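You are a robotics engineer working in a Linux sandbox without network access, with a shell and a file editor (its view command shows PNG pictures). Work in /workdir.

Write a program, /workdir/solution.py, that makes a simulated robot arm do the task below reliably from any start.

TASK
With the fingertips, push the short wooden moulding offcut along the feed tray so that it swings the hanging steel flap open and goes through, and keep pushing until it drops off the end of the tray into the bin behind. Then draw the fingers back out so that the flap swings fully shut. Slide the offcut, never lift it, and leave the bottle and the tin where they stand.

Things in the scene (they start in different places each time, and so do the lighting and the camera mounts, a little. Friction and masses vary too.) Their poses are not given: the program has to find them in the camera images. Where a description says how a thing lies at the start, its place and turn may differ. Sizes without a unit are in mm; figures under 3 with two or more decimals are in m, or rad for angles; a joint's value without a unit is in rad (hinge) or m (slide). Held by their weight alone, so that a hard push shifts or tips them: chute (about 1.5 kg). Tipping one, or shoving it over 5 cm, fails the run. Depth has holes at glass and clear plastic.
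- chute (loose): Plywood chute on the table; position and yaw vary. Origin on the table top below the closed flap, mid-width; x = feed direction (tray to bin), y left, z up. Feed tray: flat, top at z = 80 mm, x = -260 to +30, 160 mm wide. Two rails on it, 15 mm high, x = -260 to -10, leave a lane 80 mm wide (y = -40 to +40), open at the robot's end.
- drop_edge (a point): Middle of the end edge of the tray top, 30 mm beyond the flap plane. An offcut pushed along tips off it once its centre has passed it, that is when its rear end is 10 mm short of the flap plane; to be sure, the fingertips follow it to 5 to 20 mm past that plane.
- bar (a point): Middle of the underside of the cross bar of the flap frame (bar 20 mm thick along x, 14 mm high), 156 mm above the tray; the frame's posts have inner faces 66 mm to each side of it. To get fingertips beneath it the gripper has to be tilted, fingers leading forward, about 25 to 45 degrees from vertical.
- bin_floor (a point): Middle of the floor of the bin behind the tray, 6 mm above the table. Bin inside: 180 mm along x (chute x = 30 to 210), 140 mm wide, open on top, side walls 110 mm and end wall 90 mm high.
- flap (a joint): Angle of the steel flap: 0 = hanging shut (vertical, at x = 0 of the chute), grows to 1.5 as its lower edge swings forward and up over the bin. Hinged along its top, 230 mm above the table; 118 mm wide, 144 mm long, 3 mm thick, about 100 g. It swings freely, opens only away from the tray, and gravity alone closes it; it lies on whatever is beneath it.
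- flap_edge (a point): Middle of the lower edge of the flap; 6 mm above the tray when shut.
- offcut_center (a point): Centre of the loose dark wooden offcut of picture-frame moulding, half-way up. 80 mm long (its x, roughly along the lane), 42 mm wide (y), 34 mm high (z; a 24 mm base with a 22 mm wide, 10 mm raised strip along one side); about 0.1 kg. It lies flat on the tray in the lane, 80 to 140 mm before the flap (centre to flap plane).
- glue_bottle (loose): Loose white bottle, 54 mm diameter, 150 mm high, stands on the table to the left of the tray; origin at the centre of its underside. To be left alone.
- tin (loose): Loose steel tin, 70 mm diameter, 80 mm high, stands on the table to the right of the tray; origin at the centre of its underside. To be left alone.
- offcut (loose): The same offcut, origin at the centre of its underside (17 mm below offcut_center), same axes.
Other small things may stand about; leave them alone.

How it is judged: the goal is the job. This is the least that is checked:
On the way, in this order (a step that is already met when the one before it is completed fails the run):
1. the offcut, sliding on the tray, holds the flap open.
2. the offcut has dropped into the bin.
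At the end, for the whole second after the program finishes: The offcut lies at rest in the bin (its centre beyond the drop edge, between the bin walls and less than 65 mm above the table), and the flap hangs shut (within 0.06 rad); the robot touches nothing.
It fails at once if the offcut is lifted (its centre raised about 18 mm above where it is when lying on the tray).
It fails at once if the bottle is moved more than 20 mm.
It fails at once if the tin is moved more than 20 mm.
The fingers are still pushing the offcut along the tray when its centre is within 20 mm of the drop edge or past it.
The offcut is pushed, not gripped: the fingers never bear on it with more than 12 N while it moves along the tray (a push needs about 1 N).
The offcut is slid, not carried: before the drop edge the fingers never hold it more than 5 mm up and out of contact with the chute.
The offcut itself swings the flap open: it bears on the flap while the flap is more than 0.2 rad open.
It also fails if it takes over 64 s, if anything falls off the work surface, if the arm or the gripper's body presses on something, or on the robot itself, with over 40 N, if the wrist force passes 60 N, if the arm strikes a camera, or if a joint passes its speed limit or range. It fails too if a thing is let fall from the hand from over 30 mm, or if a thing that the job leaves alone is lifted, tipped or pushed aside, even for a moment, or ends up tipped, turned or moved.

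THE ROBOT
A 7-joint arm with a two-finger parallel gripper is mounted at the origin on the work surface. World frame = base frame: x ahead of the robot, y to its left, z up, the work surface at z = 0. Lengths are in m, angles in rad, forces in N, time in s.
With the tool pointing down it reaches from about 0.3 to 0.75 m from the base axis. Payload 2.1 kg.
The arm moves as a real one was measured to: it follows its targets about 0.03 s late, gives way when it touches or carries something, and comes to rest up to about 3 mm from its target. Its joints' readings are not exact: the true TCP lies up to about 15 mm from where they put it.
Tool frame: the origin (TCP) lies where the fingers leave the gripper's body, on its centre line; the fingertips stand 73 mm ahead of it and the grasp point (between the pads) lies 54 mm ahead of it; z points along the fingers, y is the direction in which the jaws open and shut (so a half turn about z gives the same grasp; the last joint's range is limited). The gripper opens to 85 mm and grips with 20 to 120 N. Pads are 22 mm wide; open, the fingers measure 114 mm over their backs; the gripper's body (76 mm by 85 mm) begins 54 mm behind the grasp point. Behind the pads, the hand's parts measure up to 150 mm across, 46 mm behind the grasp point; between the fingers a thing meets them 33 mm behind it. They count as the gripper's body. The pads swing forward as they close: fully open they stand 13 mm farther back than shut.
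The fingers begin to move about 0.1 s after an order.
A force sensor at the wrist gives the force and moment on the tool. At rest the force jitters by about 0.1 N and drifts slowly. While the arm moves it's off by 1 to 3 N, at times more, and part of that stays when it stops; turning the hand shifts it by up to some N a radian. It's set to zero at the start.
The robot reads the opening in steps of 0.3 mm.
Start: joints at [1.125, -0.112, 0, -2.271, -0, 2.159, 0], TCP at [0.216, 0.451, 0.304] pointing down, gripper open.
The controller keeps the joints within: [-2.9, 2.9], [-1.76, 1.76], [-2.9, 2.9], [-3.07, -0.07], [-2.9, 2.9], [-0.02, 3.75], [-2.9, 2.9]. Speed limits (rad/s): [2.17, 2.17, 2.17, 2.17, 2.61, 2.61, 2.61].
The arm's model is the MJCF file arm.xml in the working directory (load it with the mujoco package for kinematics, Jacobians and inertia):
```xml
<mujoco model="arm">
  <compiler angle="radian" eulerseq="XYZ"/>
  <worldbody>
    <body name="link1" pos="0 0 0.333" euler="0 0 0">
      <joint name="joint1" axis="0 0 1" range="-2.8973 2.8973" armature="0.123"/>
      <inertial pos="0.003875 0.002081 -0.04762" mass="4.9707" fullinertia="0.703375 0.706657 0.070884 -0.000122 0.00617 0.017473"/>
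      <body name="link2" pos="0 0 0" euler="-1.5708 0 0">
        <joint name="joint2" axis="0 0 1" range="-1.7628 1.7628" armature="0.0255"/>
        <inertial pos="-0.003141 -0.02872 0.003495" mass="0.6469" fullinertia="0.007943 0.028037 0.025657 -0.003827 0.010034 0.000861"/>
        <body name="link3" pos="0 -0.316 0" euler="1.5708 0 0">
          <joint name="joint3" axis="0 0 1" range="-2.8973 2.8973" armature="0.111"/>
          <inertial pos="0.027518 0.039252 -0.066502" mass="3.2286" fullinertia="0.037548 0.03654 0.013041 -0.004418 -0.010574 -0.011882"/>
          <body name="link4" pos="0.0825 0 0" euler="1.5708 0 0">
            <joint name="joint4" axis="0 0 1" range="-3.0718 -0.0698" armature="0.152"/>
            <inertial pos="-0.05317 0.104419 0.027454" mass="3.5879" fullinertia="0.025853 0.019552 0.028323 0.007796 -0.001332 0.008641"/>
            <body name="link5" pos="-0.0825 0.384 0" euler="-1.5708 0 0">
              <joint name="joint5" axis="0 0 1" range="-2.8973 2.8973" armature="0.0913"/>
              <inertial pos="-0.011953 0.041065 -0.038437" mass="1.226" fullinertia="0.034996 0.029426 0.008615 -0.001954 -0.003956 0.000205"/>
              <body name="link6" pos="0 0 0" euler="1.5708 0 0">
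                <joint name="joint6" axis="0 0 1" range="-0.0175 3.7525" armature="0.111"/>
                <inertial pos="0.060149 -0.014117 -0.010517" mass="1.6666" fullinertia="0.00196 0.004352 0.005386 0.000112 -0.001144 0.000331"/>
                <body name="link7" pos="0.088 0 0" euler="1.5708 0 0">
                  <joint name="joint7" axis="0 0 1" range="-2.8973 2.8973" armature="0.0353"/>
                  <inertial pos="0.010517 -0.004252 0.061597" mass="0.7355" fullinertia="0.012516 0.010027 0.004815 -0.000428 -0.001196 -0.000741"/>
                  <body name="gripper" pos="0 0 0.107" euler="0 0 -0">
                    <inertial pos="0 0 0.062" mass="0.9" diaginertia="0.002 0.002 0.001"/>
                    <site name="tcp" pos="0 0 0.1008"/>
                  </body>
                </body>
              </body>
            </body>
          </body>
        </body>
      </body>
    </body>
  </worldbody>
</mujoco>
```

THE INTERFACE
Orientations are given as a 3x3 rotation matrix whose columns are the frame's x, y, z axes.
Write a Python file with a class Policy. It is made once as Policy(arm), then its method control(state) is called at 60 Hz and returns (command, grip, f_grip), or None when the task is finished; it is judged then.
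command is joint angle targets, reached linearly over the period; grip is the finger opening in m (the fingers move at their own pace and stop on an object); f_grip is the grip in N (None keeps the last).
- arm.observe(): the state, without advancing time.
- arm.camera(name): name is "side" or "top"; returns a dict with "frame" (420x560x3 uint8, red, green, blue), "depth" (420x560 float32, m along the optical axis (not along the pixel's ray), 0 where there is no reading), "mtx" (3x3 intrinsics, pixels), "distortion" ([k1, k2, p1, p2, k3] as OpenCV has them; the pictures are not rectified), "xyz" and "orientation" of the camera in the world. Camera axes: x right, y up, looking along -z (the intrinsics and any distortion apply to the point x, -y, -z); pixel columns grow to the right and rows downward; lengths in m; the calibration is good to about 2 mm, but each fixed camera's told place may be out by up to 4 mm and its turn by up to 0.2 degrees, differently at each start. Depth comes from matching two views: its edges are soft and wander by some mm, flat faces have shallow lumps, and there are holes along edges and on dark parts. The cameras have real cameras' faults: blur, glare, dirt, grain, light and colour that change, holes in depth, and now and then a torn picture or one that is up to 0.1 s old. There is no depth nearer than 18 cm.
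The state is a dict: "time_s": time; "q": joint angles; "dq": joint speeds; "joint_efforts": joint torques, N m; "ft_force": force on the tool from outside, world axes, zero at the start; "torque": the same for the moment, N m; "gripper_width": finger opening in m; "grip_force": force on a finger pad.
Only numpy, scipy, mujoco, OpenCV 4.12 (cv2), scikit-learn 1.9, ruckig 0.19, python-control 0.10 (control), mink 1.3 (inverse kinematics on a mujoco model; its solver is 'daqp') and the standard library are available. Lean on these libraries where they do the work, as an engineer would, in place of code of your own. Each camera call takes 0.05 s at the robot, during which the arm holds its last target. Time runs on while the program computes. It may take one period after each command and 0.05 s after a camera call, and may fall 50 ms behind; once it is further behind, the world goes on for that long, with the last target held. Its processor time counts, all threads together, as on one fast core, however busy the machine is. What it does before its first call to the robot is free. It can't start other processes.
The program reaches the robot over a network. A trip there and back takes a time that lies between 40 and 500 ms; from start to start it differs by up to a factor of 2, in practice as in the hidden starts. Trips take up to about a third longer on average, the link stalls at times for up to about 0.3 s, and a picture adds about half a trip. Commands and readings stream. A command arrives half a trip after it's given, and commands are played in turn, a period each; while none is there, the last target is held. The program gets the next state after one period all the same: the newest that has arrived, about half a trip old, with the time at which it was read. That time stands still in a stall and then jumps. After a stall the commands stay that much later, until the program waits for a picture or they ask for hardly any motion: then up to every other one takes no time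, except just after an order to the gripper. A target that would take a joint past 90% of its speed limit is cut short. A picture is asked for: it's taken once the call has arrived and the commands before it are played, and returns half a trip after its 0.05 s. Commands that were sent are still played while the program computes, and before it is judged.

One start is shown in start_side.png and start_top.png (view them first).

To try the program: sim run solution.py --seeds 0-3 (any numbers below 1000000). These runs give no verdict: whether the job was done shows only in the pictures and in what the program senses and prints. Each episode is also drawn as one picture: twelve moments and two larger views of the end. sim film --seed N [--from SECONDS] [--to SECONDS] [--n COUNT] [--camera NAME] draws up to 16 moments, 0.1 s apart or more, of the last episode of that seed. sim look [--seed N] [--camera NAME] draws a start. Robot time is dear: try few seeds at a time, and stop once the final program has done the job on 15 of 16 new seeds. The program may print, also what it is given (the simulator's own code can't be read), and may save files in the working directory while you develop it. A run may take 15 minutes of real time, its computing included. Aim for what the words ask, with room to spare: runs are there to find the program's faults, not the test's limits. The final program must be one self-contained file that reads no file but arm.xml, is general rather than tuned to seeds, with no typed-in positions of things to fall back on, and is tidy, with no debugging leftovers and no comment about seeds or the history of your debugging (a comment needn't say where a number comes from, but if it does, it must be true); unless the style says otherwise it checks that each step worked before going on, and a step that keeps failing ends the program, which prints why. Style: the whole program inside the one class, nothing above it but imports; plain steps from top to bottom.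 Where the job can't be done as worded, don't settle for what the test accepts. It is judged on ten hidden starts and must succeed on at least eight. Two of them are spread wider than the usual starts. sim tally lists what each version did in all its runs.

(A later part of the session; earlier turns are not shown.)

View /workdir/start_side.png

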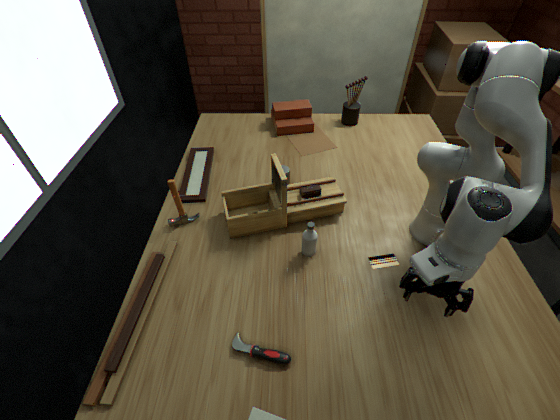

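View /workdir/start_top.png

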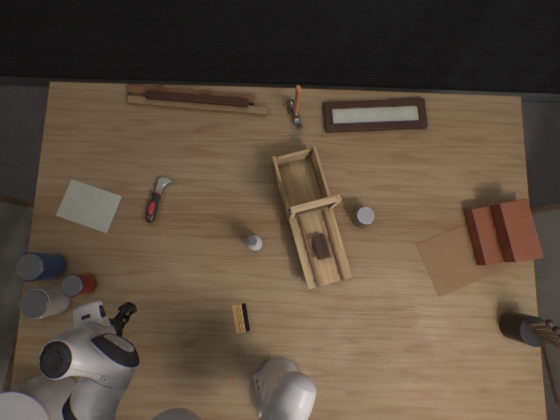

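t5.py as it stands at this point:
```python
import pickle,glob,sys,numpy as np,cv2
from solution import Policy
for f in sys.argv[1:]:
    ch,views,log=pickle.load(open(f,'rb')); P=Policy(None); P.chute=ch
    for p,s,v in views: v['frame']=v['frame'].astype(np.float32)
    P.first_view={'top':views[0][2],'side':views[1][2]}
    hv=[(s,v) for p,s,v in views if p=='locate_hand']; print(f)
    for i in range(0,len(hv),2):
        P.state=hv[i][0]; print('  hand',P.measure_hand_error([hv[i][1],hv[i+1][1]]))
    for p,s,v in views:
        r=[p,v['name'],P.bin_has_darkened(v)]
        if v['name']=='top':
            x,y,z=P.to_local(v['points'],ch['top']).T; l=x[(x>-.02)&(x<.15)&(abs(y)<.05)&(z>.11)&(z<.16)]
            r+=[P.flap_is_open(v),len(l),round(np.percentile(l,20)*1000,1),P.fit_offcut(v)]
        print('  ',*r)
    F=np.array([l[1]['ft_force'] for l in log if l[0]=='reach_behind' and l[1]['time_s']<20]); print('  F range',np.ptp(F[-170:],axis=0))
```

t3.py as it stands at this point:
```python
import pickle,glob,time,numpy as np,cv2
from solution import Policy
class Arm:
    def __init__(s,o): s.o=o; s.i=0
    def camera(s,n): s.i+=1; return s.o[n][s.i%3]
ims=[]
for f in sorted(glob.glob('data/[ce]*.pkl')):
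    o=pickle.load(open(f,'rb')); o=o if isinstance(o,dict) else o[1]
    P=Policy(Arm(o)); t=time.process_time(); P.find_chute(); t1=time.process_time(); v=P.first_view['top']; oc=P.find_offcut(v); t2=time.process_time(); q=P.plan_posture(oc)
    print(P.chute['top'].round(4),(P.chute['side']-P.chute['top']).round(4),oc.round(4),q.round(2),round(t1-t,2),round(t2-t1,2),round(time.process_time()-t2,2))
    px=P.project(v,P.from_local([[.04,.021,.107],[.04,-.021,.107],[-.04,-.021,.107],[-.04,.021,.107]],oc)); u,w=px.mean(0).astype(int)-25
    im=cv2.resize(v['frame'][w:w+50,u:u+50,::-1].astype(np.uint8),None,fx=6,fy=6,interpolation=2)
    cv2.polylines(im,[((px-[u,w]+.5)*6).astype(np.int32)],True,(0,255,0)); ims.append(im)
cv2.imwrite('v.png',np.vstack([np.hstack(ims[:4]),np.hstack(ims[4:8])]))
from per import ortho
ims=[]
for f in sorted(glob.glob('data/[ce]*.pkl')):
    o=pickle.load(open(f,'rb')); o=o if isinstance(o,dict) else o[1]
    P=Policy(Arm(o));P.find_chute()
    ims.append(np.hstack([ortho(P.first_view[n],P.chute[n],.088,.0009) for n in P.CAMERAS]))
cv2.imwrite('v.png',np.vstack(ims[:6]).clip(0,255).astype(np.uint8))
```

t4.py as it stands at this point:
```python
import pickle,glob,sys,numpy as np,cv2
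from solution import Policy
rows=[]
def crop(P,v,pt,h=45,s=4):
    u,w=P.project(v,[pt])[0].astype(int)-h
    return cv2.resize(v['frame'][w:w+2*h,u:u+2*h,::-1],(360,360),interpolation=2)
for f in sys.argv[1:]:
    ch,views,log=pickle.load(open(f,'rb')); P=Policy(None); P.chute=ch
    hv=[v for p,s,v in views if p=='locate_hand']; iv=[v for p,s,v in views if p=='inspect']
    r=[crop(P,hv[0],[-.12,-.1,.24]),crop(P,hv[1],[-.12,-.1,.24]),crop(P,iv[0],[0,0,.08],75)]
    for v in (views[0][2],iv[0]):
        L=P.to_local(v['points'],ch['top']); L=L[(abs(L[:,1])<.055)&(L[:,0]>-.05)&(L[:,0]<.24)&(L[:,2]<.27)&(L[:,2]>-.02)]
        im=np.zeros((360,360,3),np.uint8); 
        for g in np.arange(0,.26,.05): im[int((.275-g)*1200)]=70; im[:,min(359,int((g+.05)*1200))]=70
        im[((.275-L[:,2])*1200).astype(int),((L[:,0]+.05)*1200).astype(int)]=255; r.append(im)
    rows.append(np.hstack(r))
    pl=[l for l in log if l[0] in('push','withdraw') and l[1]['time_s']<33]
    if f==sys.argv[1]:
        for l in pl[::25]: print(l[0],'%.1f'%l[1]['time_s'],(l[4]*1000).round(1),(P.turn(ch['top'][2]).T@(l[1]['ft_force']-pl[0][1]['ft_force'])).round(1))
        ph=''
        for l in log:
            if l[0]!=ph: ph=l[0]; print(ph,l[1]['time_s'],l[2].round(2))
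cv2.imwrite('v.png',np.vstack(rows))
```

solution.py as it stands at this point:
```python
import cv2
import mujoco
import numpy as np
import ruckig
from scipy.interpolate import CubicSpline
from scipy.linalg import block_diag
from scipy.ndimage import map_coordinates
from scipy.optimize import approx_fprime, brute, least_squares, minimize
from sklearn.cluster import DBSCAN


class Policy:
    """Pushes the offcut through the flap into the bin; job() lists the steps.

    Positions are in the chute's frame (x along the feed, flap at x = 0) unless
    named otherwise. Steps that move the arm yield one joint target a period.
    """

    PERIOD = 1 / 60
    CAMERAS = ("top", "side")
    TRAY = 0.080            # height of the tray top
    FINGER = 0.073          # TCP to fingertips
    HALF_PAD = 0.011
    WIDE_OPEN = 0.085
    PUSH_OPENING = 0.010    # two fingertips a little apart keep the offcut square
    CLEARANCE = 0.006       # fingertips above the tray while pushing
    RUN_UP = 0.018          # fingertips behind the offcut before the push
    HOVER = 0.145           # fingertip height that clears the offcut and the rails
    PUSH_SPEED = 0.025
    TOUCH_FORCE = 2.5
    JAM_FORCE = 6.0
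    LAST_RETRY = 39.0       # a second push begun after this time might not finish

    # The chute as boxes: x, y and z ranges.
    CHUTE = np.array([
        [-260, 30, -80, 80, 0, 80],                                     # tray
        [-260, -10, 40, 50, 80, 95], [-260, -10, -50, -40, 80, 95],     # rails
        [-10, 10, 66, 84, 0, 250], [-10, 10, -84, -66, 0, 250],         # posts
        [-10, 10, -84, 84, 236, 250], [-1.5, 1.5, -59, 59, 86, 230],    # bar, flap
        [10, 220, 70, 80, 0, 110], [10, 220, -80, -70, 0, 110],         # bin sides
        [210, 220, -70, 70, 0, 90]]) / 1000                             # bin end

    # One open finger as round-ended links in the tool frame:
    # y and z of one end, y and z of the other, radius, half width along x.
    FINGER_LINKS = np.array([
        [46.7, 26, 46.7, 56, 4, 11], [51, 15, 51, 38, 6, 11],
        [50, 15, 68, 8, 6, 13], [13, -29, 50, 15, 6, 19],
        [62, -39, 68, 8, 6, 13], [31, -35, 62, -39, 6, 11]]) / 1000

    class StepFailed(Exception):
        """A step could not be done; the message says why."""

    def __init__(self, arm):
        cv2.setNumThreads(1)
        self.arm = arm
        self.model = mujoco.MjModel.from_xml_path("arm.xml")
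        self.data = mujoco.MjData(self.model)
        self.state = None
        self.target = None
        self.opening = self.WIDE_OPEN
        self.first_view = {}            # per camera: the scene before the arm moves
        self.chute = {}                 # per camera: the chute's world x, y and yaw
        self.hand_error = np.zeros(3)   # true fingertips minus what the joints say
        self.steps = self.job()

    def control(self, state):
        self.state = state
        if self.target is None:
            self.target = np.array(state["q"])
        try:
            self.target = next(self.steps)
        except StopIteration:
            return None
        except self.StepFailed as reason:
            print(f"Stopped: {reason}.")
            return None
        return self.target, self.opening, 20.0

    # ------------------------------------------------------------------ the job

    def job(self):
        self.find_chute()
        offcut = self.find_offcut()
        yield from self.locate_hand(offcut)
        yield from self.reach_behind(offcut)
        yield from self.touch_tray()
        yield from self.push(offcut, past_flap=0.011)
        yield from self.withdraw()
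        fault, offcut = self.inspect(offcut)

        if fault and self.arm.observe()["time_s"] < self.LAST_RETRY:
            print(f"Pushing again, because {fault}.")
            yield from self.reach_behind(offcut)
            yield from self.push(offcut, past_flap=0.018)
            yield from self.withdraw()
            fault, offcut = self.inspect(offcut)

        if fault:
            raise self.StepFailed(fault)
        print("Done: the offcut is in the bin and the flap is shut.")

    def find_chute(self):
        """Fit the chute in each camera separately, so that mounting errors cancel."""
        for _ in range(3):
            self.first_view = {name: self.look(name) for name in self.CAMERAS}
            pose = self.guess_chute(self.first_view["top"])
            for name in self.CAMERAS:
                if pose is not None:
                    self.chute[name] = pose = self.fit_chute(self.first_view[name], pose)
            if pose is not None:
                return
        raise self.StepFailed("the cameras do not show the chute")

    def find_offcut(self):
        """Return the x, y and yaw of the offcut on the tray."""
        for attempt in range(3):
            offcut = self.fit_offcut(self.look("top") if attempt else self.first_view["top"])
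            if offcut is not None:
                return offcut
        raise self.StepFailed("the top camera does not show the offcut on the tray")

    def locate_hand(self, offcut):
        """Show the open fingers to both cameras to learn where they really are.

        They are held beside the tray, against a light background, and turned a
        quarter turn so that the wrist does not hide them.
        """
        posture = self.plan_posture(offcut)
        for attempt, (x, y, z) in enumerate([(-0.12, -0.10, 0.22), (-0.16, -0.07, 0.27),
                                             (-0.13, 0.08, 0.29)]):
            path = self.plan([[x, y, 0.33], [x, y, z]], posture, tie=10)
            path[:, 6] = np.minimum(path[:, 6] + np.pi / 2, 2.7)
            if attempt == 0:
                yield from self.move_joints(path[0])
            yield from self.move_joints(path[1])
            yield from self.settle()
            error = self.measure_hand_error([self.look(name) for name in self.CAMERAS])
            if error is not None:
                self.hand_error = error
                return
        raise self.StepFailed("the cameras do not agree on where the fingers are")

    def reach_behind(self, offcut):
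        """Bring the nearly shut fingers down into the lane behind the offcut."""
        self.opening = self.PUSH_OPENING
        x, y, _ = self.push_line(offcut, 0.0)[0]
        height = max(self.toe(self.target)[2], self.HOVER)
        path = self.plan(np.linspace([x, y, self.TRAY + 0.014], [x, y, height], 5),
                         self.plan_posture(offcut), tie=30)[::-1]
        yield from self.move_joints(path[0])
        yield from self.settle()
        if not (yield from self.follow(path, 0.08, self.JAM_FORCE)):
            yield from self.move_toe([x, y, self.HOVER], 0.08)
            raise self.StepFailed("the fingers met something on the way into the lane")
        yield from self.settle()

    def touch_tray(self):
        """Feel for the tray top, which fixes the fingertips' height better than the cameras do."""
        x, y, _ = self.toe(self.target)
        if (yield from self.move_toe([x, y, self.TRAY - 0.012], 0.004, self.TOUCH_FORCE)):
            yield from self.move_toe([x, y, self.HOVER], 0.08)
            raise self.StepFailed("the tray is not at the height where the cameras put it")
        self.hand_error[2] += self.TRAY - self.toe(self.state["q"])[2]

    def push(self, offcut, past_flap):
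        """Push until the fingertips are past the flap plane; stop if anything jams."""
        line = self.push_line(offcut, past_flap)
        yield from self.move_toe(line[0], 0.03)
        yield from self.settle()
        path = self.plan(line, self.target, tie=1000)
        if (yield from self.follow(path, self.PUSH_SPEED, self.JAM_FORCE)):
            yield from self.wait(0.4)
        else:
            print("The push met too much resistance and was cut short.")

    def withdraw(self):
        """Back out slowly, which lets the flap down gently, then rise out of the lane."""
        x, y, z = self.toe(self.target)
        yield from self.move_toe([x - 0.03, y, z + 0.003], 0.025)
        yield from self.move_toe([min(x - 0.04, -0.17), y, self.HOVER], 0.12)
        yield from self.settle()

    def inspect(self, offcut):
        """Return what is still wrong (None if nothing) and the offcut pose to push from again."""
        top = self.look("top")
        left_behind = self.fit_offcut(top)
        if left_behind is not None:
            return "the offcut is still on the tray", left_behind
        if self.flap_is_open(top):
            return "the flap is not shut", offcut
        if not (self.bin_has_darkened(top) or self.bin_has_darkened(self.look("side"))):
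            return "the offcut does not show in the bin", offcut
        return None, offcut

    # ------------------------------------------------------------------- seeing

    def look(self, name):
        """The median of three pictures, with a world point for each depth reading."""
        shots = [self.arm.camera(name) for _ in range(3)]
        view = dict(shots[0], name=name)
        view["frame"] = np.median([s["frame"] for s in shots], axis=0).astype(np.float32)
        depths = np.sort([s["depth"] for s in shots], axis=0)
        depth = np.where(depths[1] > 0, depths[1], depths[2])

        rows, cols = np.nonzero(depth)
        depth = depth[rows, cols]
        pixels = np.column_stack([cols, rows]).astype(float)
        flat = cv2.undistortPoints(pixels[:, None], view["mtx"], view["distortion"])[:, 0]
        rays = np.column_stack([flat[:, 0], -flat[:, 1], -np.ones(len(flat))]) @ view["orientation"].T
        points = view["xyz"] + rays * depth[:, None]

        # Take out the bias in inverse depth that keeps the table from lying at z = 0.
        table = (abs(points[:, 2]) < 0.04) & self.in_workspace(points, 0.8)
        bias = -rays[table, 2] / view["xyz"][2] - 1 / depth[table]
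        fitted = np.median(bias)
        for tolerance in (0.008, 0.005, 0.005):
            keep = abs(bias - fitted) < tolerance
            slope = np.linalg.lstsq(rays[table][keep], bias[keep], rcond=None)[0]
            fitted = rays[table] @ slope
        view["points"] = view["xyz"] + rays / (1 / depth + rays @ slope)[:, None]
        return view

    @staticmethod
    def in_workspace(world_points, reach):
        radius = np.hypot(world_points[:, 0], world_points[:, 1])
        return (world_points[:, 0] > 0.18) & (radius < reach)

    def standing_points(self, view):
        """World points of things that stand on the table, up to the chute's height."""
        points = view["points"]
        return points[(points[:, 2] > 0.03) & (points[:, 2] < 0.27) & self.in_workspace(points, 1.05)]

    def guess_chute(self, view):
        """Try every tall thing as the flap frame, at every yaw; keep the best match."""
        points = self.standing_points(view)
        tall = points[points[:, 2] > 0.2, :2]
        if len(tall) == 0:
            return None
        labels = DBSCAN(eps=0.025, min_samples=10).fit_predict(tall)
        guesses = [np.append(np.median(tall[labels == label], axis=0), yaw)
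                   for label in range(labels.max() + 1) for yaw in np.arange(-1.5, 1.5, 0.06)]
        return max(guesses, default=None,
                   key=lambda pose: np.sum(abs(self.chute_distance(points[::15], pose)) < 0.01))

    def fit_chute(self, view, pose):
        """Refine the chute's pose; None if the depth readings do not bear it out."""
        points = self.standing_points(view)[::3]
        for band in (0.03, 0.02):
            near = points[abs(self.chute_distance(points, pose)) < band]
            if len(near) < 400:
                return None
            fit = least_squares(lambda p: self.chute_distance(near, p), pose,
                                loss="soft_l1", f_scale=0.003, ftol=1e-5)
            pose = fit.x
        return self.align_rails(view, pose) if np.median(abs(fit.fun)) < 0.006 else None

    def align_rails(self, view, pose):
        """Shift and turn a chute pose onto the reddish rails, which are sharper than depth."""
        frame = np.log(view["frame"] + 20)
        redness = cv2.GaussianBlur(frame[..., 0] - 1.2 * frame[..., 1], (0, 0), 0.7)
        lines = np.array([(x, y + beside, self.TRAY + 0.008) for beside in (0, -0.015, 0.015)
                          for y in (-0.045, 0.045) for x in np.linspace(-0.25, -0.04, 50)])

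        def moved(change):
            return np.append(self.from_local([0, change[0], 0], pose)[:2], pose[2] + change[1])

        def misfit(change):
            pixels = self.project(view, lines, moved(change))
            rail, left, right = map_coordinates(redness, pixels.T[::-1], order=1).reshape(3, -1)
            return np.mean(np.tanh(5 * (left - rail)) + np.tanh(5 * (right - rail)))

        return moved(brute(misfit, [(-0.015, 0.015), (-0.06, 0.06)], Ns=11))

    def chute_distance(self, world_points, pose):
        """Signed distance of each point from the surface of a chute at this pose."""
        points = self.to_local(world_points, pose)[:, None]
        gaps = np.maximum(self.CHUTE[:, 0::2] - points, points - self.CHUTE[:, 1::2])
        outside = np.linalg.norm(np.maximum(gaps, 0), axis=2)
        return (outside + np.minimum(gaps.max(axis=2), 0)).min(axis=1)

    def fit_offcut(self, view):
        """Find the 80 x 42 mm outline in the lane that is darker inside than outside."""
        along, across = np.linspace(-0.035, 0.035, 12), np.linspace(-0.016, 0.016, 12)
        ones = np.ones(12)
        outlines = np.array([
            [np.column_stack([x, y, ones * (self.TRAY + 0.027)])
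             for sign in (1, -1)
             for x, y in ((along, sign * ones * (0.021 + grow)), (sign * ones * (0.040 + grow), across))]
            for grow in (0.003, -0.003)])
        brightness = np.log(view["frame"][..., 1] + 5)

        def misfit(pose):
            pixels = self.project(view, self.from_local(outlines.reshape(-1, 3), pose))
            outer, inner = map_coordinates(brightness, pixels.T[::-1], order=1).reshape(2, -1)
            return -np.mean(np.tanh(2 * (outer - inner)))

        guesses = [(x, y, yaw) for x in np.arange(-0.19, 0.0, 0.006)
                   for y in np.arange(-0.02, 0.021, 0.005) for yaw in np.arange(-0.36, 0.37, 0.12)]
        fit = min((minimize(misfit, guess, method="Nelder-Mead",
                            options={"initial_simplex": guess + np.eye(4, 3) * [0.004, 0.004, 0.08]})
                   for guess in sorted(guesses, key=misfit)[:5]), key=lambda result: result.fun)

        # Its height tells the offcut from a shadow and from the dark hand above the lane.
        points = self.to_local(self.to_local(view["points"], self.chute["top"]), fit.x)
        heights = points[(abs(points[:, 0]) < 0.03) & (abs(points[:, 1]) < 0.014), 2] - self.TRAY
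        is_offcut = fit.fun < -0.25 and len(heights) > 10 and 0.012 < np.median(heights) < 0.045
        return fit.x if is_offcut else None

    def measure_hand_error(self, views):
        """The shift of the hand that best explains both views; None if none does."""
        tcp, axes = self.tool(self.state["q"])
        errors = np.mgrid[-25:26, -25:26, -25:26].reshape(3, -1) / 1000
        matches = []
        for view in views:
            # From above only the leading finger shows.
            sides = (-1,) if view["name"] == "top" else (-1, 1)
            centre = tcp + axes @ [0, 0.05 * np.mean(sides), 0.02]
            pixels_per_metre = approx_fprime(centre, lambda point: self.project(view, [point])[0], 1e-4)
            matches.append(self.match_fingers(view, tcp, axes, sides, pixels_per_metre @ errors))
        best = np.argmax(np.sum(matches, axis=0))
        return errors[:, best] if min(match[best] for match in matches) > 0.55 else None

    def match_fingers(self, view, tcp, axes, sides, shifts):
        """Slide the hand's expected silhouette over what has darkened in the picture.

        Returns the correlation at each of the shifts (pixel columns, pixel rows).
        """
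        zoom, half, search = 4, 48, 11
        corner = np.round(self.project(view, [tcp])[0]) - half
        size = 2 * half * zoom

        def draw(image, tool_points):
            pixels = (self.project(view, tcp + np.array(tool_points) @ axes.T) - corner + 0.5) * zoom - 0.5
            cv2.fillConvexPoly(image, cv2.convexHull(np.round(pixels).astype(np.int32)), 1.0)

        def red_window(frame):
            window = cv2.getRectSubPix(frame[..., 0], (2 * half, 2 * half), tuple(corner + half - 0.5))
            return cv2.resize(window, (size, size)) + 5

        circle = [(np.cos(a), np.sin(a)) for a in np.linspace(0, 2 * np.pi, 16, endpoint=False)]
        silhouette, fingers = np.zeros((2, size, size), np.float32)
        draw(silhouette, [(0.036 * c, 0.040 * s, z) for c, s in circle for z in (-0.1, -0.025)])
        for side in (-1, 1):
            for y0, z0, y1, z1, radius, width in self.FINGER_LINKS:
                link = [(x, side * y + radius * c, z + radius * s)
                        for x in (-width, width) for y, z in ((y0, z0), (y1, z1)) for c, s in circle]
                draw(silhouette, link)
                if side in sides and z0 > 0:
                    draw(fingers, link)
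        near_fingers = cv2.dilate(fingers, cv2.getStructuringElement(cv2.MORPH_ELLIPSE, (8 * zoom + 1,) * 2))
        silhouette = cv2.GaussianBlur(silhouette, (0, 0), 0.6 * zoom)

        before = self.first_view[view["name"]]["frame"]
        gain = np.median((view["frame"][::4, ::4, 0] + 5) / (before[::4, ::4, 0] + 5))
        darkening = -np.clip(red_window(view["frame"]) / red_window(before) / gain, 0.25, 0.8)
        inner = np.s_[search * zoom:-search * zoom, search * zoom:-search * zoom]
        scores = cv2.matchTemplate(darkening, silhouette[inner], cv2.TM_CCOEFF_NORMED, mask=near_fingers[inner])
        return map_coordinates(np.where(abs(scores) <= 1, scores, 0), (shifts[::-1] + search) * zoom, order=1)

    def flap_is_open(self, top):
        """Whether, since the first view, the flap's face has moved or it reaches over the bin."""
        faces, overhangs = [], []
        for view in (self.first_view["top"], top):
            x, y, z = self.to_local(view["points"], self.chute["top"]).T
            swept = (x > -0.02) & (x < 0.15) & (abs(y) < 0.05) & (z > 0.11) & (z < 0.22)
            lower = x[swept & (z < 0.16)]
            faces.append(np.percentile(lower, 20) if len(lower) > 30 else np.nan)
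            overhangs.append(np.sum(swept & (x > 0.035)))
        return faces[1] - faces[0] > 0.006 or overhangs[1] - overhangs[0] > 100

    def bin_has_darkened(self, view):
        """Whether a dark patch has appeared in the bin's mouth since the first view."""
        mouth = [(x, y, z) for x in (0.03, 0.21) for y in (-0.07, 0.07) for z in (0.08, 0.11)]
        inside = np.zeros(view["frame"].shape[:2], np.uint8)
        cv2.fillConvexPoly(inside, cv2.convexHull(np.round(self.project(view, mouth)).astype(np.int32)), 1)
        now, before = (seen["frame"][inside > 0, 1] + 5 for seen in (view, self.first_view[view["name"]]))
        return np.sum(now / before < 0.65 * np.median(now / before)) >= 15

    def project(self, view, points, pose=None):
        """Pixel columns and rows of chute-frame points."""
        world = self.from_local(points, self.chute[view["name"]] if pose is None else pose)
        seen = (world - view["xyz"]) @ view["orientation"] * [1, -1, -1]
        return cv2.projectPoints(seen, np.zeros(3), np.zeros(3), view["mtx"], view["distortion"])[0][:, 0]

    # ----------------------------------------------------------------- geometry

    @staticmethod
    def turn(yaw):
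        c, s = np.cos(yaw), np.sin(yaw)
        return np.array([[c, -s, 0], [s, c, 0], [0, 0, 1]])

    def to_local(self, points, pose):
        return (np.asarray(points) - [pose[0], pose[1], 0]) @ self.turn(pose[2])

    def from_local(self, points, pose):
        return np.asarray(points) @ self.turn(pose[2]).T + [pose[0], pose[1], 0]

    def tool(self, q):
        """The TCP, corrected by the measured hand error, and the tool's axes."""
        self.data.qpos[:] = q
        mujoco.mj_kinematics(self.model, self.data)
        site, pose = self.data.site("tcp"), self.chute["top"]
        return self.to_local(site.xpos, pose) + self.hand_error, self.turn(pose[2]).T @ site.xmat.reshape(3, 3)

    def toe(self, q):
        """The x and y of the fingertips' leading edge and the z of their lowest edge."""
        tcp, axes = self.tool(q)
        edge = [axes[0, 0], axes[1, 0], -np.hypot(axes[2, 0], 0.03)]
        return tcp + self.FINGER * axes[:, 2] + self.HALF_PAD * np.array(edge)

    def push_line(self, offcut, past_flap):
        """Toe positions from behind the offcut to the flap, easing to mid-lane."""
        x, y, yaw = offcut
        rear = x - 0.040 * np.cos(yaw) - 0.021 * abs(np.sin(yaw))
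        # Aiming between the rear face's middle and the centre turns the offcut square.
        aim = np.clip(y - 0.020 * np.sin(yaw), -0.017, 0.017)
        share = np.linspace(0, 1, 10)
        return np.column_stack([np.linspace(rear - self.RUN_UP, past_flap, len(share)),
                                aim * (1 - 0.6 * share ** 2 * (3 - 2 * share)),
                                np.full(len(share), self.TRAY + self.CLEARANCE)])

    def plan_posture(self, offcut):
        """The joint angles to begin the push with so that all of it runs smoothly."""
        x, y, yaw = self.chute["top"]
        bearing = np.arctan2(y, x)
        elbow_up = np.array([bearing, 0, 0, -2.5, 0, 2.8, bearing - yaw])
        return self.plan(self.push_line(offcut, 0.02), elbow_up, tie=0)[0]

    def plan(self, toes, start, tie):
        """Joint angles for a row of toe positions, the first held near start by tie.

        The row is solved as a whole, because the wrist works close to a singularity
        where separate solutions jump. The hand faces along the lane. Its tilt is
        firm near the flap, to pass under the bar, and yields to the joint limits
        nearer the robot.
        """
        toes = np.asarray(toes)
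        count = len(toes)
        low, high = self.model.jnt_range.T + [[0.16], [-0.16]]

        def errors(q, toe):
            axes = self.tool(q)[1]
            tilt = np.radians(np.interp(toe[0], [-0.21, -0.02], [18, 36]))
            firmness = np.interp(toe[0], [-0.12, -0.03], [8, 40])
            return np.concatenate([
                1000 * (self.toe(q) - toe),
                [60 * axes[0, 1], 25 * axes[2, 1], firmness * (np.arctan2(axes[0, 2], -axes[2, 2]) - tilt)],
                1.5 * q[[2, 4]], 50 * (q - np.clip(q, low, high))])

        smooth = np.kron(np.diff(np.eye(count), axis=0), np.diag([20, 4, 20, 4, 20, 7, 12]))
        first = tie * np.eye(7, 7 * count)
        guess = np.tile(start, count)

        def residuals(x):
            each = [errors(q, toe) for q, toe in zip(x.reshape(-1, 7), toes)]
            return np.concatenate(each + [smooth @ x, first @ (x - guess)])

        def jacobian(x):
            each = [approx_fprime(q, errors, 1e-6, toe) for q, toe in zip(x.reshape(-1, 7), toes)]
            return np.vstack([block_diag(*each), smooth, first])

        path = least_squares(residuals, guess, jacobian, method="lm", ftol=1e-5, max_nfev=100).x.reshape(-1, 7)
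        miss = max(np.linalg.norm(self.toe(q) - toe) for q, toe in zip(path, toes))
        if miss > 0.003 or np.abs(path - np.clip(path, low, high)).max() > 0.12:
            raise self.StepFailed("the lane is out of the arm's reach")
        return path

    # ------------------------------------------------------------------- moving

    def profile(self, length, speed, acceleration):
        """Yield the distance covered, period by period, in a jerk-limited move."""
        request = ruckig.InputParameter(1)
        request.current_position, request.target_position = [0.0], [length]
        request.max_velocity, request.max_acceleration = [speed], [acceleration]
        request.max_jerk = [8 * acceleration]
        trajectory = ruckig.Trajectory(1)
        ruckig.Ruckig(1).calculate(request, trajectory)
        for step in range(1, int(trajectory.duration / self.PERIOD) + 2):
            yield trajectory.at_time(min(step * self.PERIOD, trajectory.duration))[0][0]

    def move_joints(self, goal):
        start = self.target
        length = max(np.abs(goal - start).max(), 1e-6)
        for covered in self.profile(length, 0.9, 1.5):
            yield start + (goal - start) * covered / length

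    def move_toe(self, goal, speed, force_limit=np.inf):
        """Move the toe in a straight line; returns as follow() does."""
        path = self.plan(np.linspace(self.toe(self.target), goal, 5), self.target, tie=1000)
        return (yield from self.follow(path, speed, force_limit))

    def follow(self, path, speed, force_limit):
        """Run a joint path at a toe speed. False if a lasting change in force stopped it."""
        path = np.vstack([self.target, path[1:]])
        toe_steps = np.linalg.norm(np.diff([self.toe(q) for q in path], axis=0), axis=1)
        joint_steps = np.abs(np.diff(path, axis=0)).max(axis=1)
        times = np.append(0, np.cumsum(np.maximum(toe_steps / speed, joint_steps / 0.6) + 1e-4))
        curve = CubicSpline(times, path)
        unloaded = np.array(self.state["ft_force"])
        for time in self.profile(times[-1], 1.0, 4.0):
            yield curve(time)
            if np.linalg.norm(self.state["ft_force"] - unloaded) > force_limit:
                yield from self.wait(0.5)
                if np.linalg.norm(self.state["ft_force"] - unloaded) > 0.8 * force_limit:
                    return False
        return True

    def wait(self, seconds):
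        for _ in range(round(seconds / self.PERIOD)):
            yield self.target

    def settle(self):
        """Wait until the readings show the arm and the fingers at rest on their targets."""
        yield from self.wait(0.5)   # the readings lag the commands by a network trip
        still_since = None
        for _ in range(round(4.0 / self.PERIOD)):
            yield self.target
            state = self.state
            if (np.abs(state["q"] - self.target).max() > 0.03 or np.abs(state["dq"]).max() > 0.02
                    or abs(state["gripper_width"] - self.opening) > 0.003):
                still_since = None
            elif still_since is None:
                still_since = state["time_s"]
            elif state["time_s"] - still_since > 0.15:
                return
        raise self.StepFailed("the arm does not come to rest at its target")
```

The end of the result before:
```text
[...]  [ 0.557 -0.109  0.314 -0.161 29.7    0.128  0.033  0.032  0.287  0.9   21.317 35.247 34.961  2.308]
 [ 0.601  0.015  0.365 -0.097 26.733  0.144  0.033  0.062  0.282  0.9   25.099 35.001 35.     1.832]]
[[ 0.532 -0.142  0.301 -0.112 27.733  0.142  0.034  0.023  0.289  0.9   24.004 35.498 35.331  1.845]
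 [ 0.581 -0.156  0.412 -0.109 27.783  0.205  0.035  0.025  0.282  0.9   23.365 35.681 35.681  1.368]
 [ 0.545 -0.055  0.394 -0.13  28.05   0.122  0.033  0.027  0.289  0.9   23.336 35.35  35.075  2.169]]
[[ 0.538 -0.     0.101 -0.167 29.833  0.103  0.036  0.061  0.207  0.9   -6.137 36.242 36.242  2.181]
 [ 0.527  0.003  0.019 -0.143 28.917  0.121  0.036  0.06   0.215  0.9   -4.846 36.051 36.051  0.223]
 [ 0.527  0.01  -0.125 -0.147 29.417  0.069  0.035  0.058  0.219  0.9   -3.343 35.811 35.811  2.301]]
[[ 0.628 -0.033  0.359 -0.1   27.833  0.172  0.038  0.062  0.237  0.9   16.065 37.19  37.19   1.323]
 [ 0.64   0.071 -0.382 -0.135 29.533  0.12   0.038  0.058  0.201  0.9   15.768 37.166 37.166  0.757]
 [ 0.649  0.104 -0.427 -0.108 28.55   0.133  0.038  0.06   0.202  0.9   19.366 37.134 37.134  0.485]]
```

```bash
cd /workdir; python - <<'E'
s=open('solution.py').read()
def rep(a,b):
    global s
    assert s.count(a)==1,a; s=s.replace(a,b)
rep("""        is_offcut = fit.fun < -0.25 and len(heights) > 10 and 0.012 < np.median(heights) < 0.045
        return fit.x if is_offcut else None""","""        right_height = len(heights) > 10 and np.mean((heights > 0.010) & (heights < 0.045)) > 0.8
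        return fit.x if right_height and fit.fun < -0.25 else None""")
rep("from a shadow and from the dark hand above the lane","from a shadow, the flap or the hand")
rep("[[x, y, 0.33], [x, y, z]]","[[x - 0.02, y, 0.38], [x, y, z]]")
rep("self.TRAY + 0.014]","self.TRAY + 0.017]")
rep("""            return np.concatenate([
                1000""","""            wrist = self.data.body("link5")
            housing = wrist.xpos + wrist.xmat.reshape(3, 3) @ [0, 0.085, 0]
            return np.concatenate([
                1000""")
rep("1.5 * q[[2, 4]], 50 * (q - np.clip(q, low, high))])","""1.5 * q[[2, 4]],
                50 * (q - np.clip(q, low, high)),
                [150 * min(np.hypot(*housing[:2]) - 0.23, 0)]])""")
rep("""under the bar, and yields to the joint limits
        nearer the robot.""","""under the bar; nearer the robot it yields to
        keep the joints off their limits and the wrist housing off the shoulder.""")
open('solution.py','w').write(s)
E
python t5.py data/r*.pkl | grep -v side;  OMP_NUM_THREADS=1 python kin.py; python t3.py | cut -c1-100
```

```text
data/r5802_6173.pkl
  hand [0.006 0.002 0.014]
  hand [0.005 0.001 0.013]
    top False False 75 -4.1 [-0.12370051 -0.00128925 -0.02123057]
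   locate_hand top False False 84 -4.0 [-0.12330094 -0.00126526 -0.01635107]
   locate_hand top False False 92 -4.2 [-0.12341172 -0.00134745 -0.02027467]
   inspect top True False 86 -3.9 None
  F range [1.59709316 1.6057817  2.22918613]
data/r5952_2990.pkl
  hand [ 0.005 -0.014  0.009]
    top False False 55 -0.6 [-0.16660616  0.00358769 -0.01807385]
   locate_hand top False False 51 -2.1 None
   inspect top True False 73 -1.0 None
  F range [1.54832886 1.40854769 2.07615584]
data/r6094_3919.pkl
  hand [0.003 0.    0.012]
    top False False 116 -2.9 [-0.09239529  0.00588106  0.09180081]
   locate_hand top False False 114 -1.6 [-0.0921548   0.00578876  0.09897072]
   inspect top True False 109 -3.3 None
   inspect top True False 110 -2.7 None
   inspect top True False 113 -3.0 None
   inspect top True False 120 -2.6 None
  F range [1.48199914 1.55129333 2.19088847]
data/r6096_3453.pkl
  hand [ 0.004 -0.001  0.012]
    top False False 101 -4.5 [-0.10568304  0.00414696 -0.18641217]
   locate_hand top False False 99 -4.0 [-0.10560544  0.00377081 -0.19294196]
   inspect top False False 109 -4.8 None
   inspect top False False 105 -4.5 None
   inspect top False False 105 -4.7 None
   inspect top False False 104 -6.0 None
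   inspect top False False 108 -4.6 None
  F range [1.80004843 1.58983319 1.77729639]
x y yaw ocx T self frame fingers wristz v tiltmin tiltmax tiltend roll
[[ 0.521 -0.27  -0.48  -0.169 26.35   0.044  0.033  0.054  0.195  0.9   -6.139 34.999 34.957  0.067]
 [ 0.542 -0.204 -0.406 -0.162 27.267  0.089  0.035  0.057  0.199  0.9    9.707 35.672 35.672  0.534]
 [ 0.601  0.022  0.009 -0.123 29.133  0.128  0.036  0.061  0.217  0.9   16.659 36.246 36.169  1.372]
 [ 0.65   0.215  0.33  -0.081 30.79   0.172  0.038  0.064  0.25   0.9   25.856 37.029 37.029  2.708]
 [ 0.66   0.266  0.481 -0.071 31.533  0.205  0.038  0.066  0.289  0.9   30.673 37.19  37.19   8.708]]
[[ 0.559 -0.021 -0.378 -0.118 29.4    0.044  0.037  0.061  0.215  0.9    9.839 36.865 36.865  1.181]
 [ 0.6    0.015  0.264 -0.089 27.267  0.048  0.036  0.054  0.209  0.9   25.845 36.153 36.153  7.158]
 [ 0.573  0.121 -0.178 -0.073 27.1    0.051  0.034  0.064  0.245  0.9   26.11  35.269 35.269  1.845]]
[[ 0.557 -0.109  0.314 -0.161 30.583  0.128  0.033  0.059  0.287  0.9   21.253 35.245 34.957  2.313]
 [ 0.601  0.015  0.365 -0.097 27.65   0.144  0.033  0.066  0.282  0.9   25.051 34.999 34.997  1.836]
 [ 0.545 -0.055  0.394 -0.13  28.983  0.122  0.033  0.057  0.289  0.9   23.254 35.349 35.072  2.174]]
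[[ 0.6    0.015  0.264 -0.089 27.267  0.048  0.036  0.054  0.209  0.9   25.845 36.153 36.153  7.158]
 [ 0.532 -0.142  0.301 -0.112 28.65   0.142  0.034  0.054  0.289  0.9   23.942 35.497 35.33   1.848]
 [ 0.614 -0.037  0.019 -0.072 26.35   0.111  0.036  0.055  0.212  0.9   28.709 36.058 36.058  1.714]]
[[ 0.538 -0.     0.101 -0.167 30.65   0.103  0.036  0.056  0.207  0.9   -6.139 36.24  36.24   2.208]
 [ 0.527  0.003  0.019 -0.143 29.733  0.121  0.036  0.062  0.215  0.9   -4.837 36.051 36.051  0.233]
 [ 0.527  0.01  -0.125 -0.147 30.3    0.069  0.035  0.058  0.219  0.9   -3.338 35.818 35.818  2.3  ]]
[[ 0.628 -0.033  0.359 -0.1   28.583  0.172  0.038  0.061  0.237  0.9   16.106 37.19  37.19   1.316]
 [ 0.64   0.071 -0.382 -0.135 30.35   0.124  0.038  0.06   0.201  0.9   15.779 37.163 37.163  0.753]
 [ 0.649  0.104 -0.427 -0.108 29.35   0.136  0.038  0.062  0.202  0.9   19.372 37.134 37.134  0.483]]
Traceback (most recent call last):
  File "/workdir/t3.py", line 9, in <module>
    P=Policy(Arm(o)); t=time.process_time(); P.find_chute(); t1=time.process_time(); v=P.first_view['top']; oc=P.find_offcut(v); t2=time.process_time(); q=P.plan_posture(oc)
                                                                                                               ~~~~~~~~~~~~~^^^
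TypeError: Policy.find_offcut() takes 1 positional argument but 2 were given
```

```bash
cd /workdir; sed -i 's/find_offcut(v)/find_offcut()/' t3.py; python t3.py | cut -c1-90; mkdir -p data/old; mv data/r*.pkl data/old; cat solution.py hook.txt > dev.py; sim run dev.py --seeds 10-13; python t4.py data/r*.pkl | head -34; python t5.py data/r*.pkl | grep -E "inspect|F r"
```

View /workdir/v.png

```text
[ 0.5953 -0.201   0.0695] [-0.0016  0.0061  0.0024] [-0.1665  0.0038 -0.012 ] [-1.31 -0.18
[0.5798 0.1173 0.3098] [-0.0016 -0.0004  0.0121] [-0.1233 -0.0013 -0.0218] [ 0.24 -0.2  -0
[ 0.6094 -0.108  -0.3399] [0.0031 0.0084 0.0132] [-0.0922  0.0059  0.0916] [ 0.27  0.04 -0
[ 0.5981  0.0327 -0.2872] [ 0.0008  0.0021 -0.0075] [-0.1035 -0.0042 -0.1696] [ 1.17 -0.16
[ 0.6138  0.205  -0.1454] [ 0.0024  0.0053 -0.0044] [-0.1384 -0.0024 -0.2135] [ 1.35 -0.01
[ 0.5596 -0.1332 -0.0792] [ 0.0026  0.0023 -0.0108] [-0.0789  0.0008  0.0838] [-0.37 -0.11
[0.5549 0.1549 0.2004] [-0.0022 -0.0011  0.008 ] [-0.088  -0.0032 -0.0715] [ 0.25 -0.15  0
[ 0.5755  0.1765 -0.1841] [ 0.002   0.0053 -0.0034] [-0.1237  0.0038  0.1745] [ 0.7  -0.09
seed 10: stopped at 18.82 s: the program stopped with an error, or used up its computing time (18.82 s, 0.82 s of it while the program computed)
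  peaks (forces smoothed over 0.04 s; joint_speed as a share of its limit): {'wrist_N': 5.55, 'joint_speed': 0.4}
  printed:
    Traceback (most recent call last):
      File "/workdir/dev.py", line 553, in control
        r=Base.control(s,st)
      File "/workdir/dev.py", line 71, in control
        self.target = next(self.steps)
                      ~~~~^^^^^^^^^^^^
      File "/workdir/dev.py", line 87, in job
        yield from self.push(offcut, past_flap=0.011)
                   ~~~~~~~~~^^^^^^^^^^^^^^^^^^^^^^^^^
    TypeError: Policy.__init__.<locals>.wrap.<locals>.g() got an unexpected keyword argument 'past_flap'
     match 0.78 0.86
    locate_hand t=6.7 err [-1.  2. 13.] toe [-129.5 -108.5  240.1] [ 0.588 -0.012 -0.239] [-0.096  0.001 -0.059]
    touch_tray t=18.8 err [-1.   2.   8.5] toe [-155.9    2.4   80. ]
seed 11: stopped at 17.61 s: the program stopped with an error, or used up its computing time (17.61 s, 0.99 s of it while the program computed)
  peaks (forces smoothed over 0.04 s; joint_speed as a share of its limit): {'wrist_N': 5.56, 'joint_speed': 0.46}
  printed:
    Traceback (most recent call last):
      File "/workdir/dev.py", line 553, in control
        r=Base.control(s,st)
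      File "/workdir/dev.py", line 71, in control
        self.target = next(self.steps)
                      ~~~~^^^^^^^^^^^^
      File "/workdir/dev.py", line 87, in job
        yield from self.push(offcut, past_flap=0.011)
                   ~~~~~~~~~^^^^^^^^^^^^^^^^^^^^^^^^^
    TypeError: Policy.__init__.<locals>.wrap.<locals>.g() got an unexpected keyword argument 'past_flap'
     match 0.63 0.77
    locate_hand t=7.8 err [ 1.  2. 13.] toe [-130.9 -108.   233.3] [ 0.553  0.014 -0.333] [-0.128  0.016 -0.039]
    touch_tray t=17.5 err [1.  2.  1.9] toe [-186.2   16.7   80. ]
seed 12: stopped at 19.72 s: the program stopped with an error, or used up its computing time (19.72 s, 1.17 s of it while the program computed)
  peaks (forces smoothed over 0.04 s; joint_speed as a share of its limit): {'wrist_N': 8.09, 'joint_speed': 0.35}
  printed:
    Traceback (most recent call last):
      File "/workdir/dev.py", line 553, in control
        r=Base.control(s,st)
      File "/workdir/dev.py", line 71, in control
        self.target = next(self.steps)
                      ~~~~^^^^^^^^^^^^
      File "/workdir/dev.py", line 87, in job
        yield from self.push(offcut, past_flap=0.011)
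                   ~~~~~~~~~^^^^^^^^^^^^^^^^^^^^^^^^^
    TypeError: Policy.__init__.<locals>.wrap.<locals>.g() got an unexpected keyword argument 'past_flap'
     match 0.74 0.87
    locate_hand t=7.9 err [ 6.  7. 10.] toe [-125.7 -103.3  231.6] [ 0.578  0.1   -0.23 ] [-0.122 -0.005 -0.136]
    touch_tray t=19.6 err [6.  7.  6.4] toe [-181.9   -1.8   80. ]
seed 13: stopped at 19.58 s: the program stopped with an error, or used up its computing time (19.58 s, 1.07 s of it while the program computed)
  peaks (forces smoothed over 0.04 s; joint_speed as a share of its limit): {'wrist_N': 10.54, 'joint_speed': 0.36}
  printed:
    Traceback (most recent call last):
      File "/workdir/dev.py", line 553, in control
        r=Base.control(s,st)
      File "/workdir/dev.py", line 71, in control
        self.target = next(self.steps)
                      ~~~~^^^^^^^^^^^^
      File "/workdir/dev.py", line 87, in job
        yield from self.push(offcut, past_flap=0.011)
                   ~~~~~~~~~^^^^^^^^^^^^^^^^^^^^^^^^^
    TypeError: Policy.__init__.<locals>.wrap.<locals>.g() got an unexpected keyword argument 'past_flap'
     match 0.72 0.88
    locate_hand t=8.4 err [10.  9. 17.] toe [-120.9 -101.8  239.7] [ 0.611  0.147 -0.167] [-0.123 -0.016 -0.008]
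    touch_tray t=19.5 err [10.   9.   6.8] toe [-182.1  -16.3   80. ]
seed 10 drawn, picture: /workdir/pics/film_17_10.png
seed 11 drawn, picture: /workdir/pics/film_17_11.png
seed 12 drawn, picture: /workdir/pics/film_17_12.png
seed 13 drawn, picture: /workdir/pics/film_17_13.png
4 run
Traceback (most recent call last):
  File "/workdir/t4.py", line 8, in <module>
    ch,views,log=pickle.load(open(f,'rb')); P=Policy(None); P.chute=ch
                             ~~~~^^^^^^^^
FileNotFoundError: [Errno 2] No such file or directory: 'data/r*.pkl'
Traceback (most recent call last):
  File "/workdir/t5.py", line 4, in <module>
    ch,views,log=pickle.load(open(f,'rb')); P=Policy(None); P.chute=ch
                             ~~~~^^^^^^^^
FileNotFoundError: [Errno 2] No such file or directory: 'data/r*.pkl'
```

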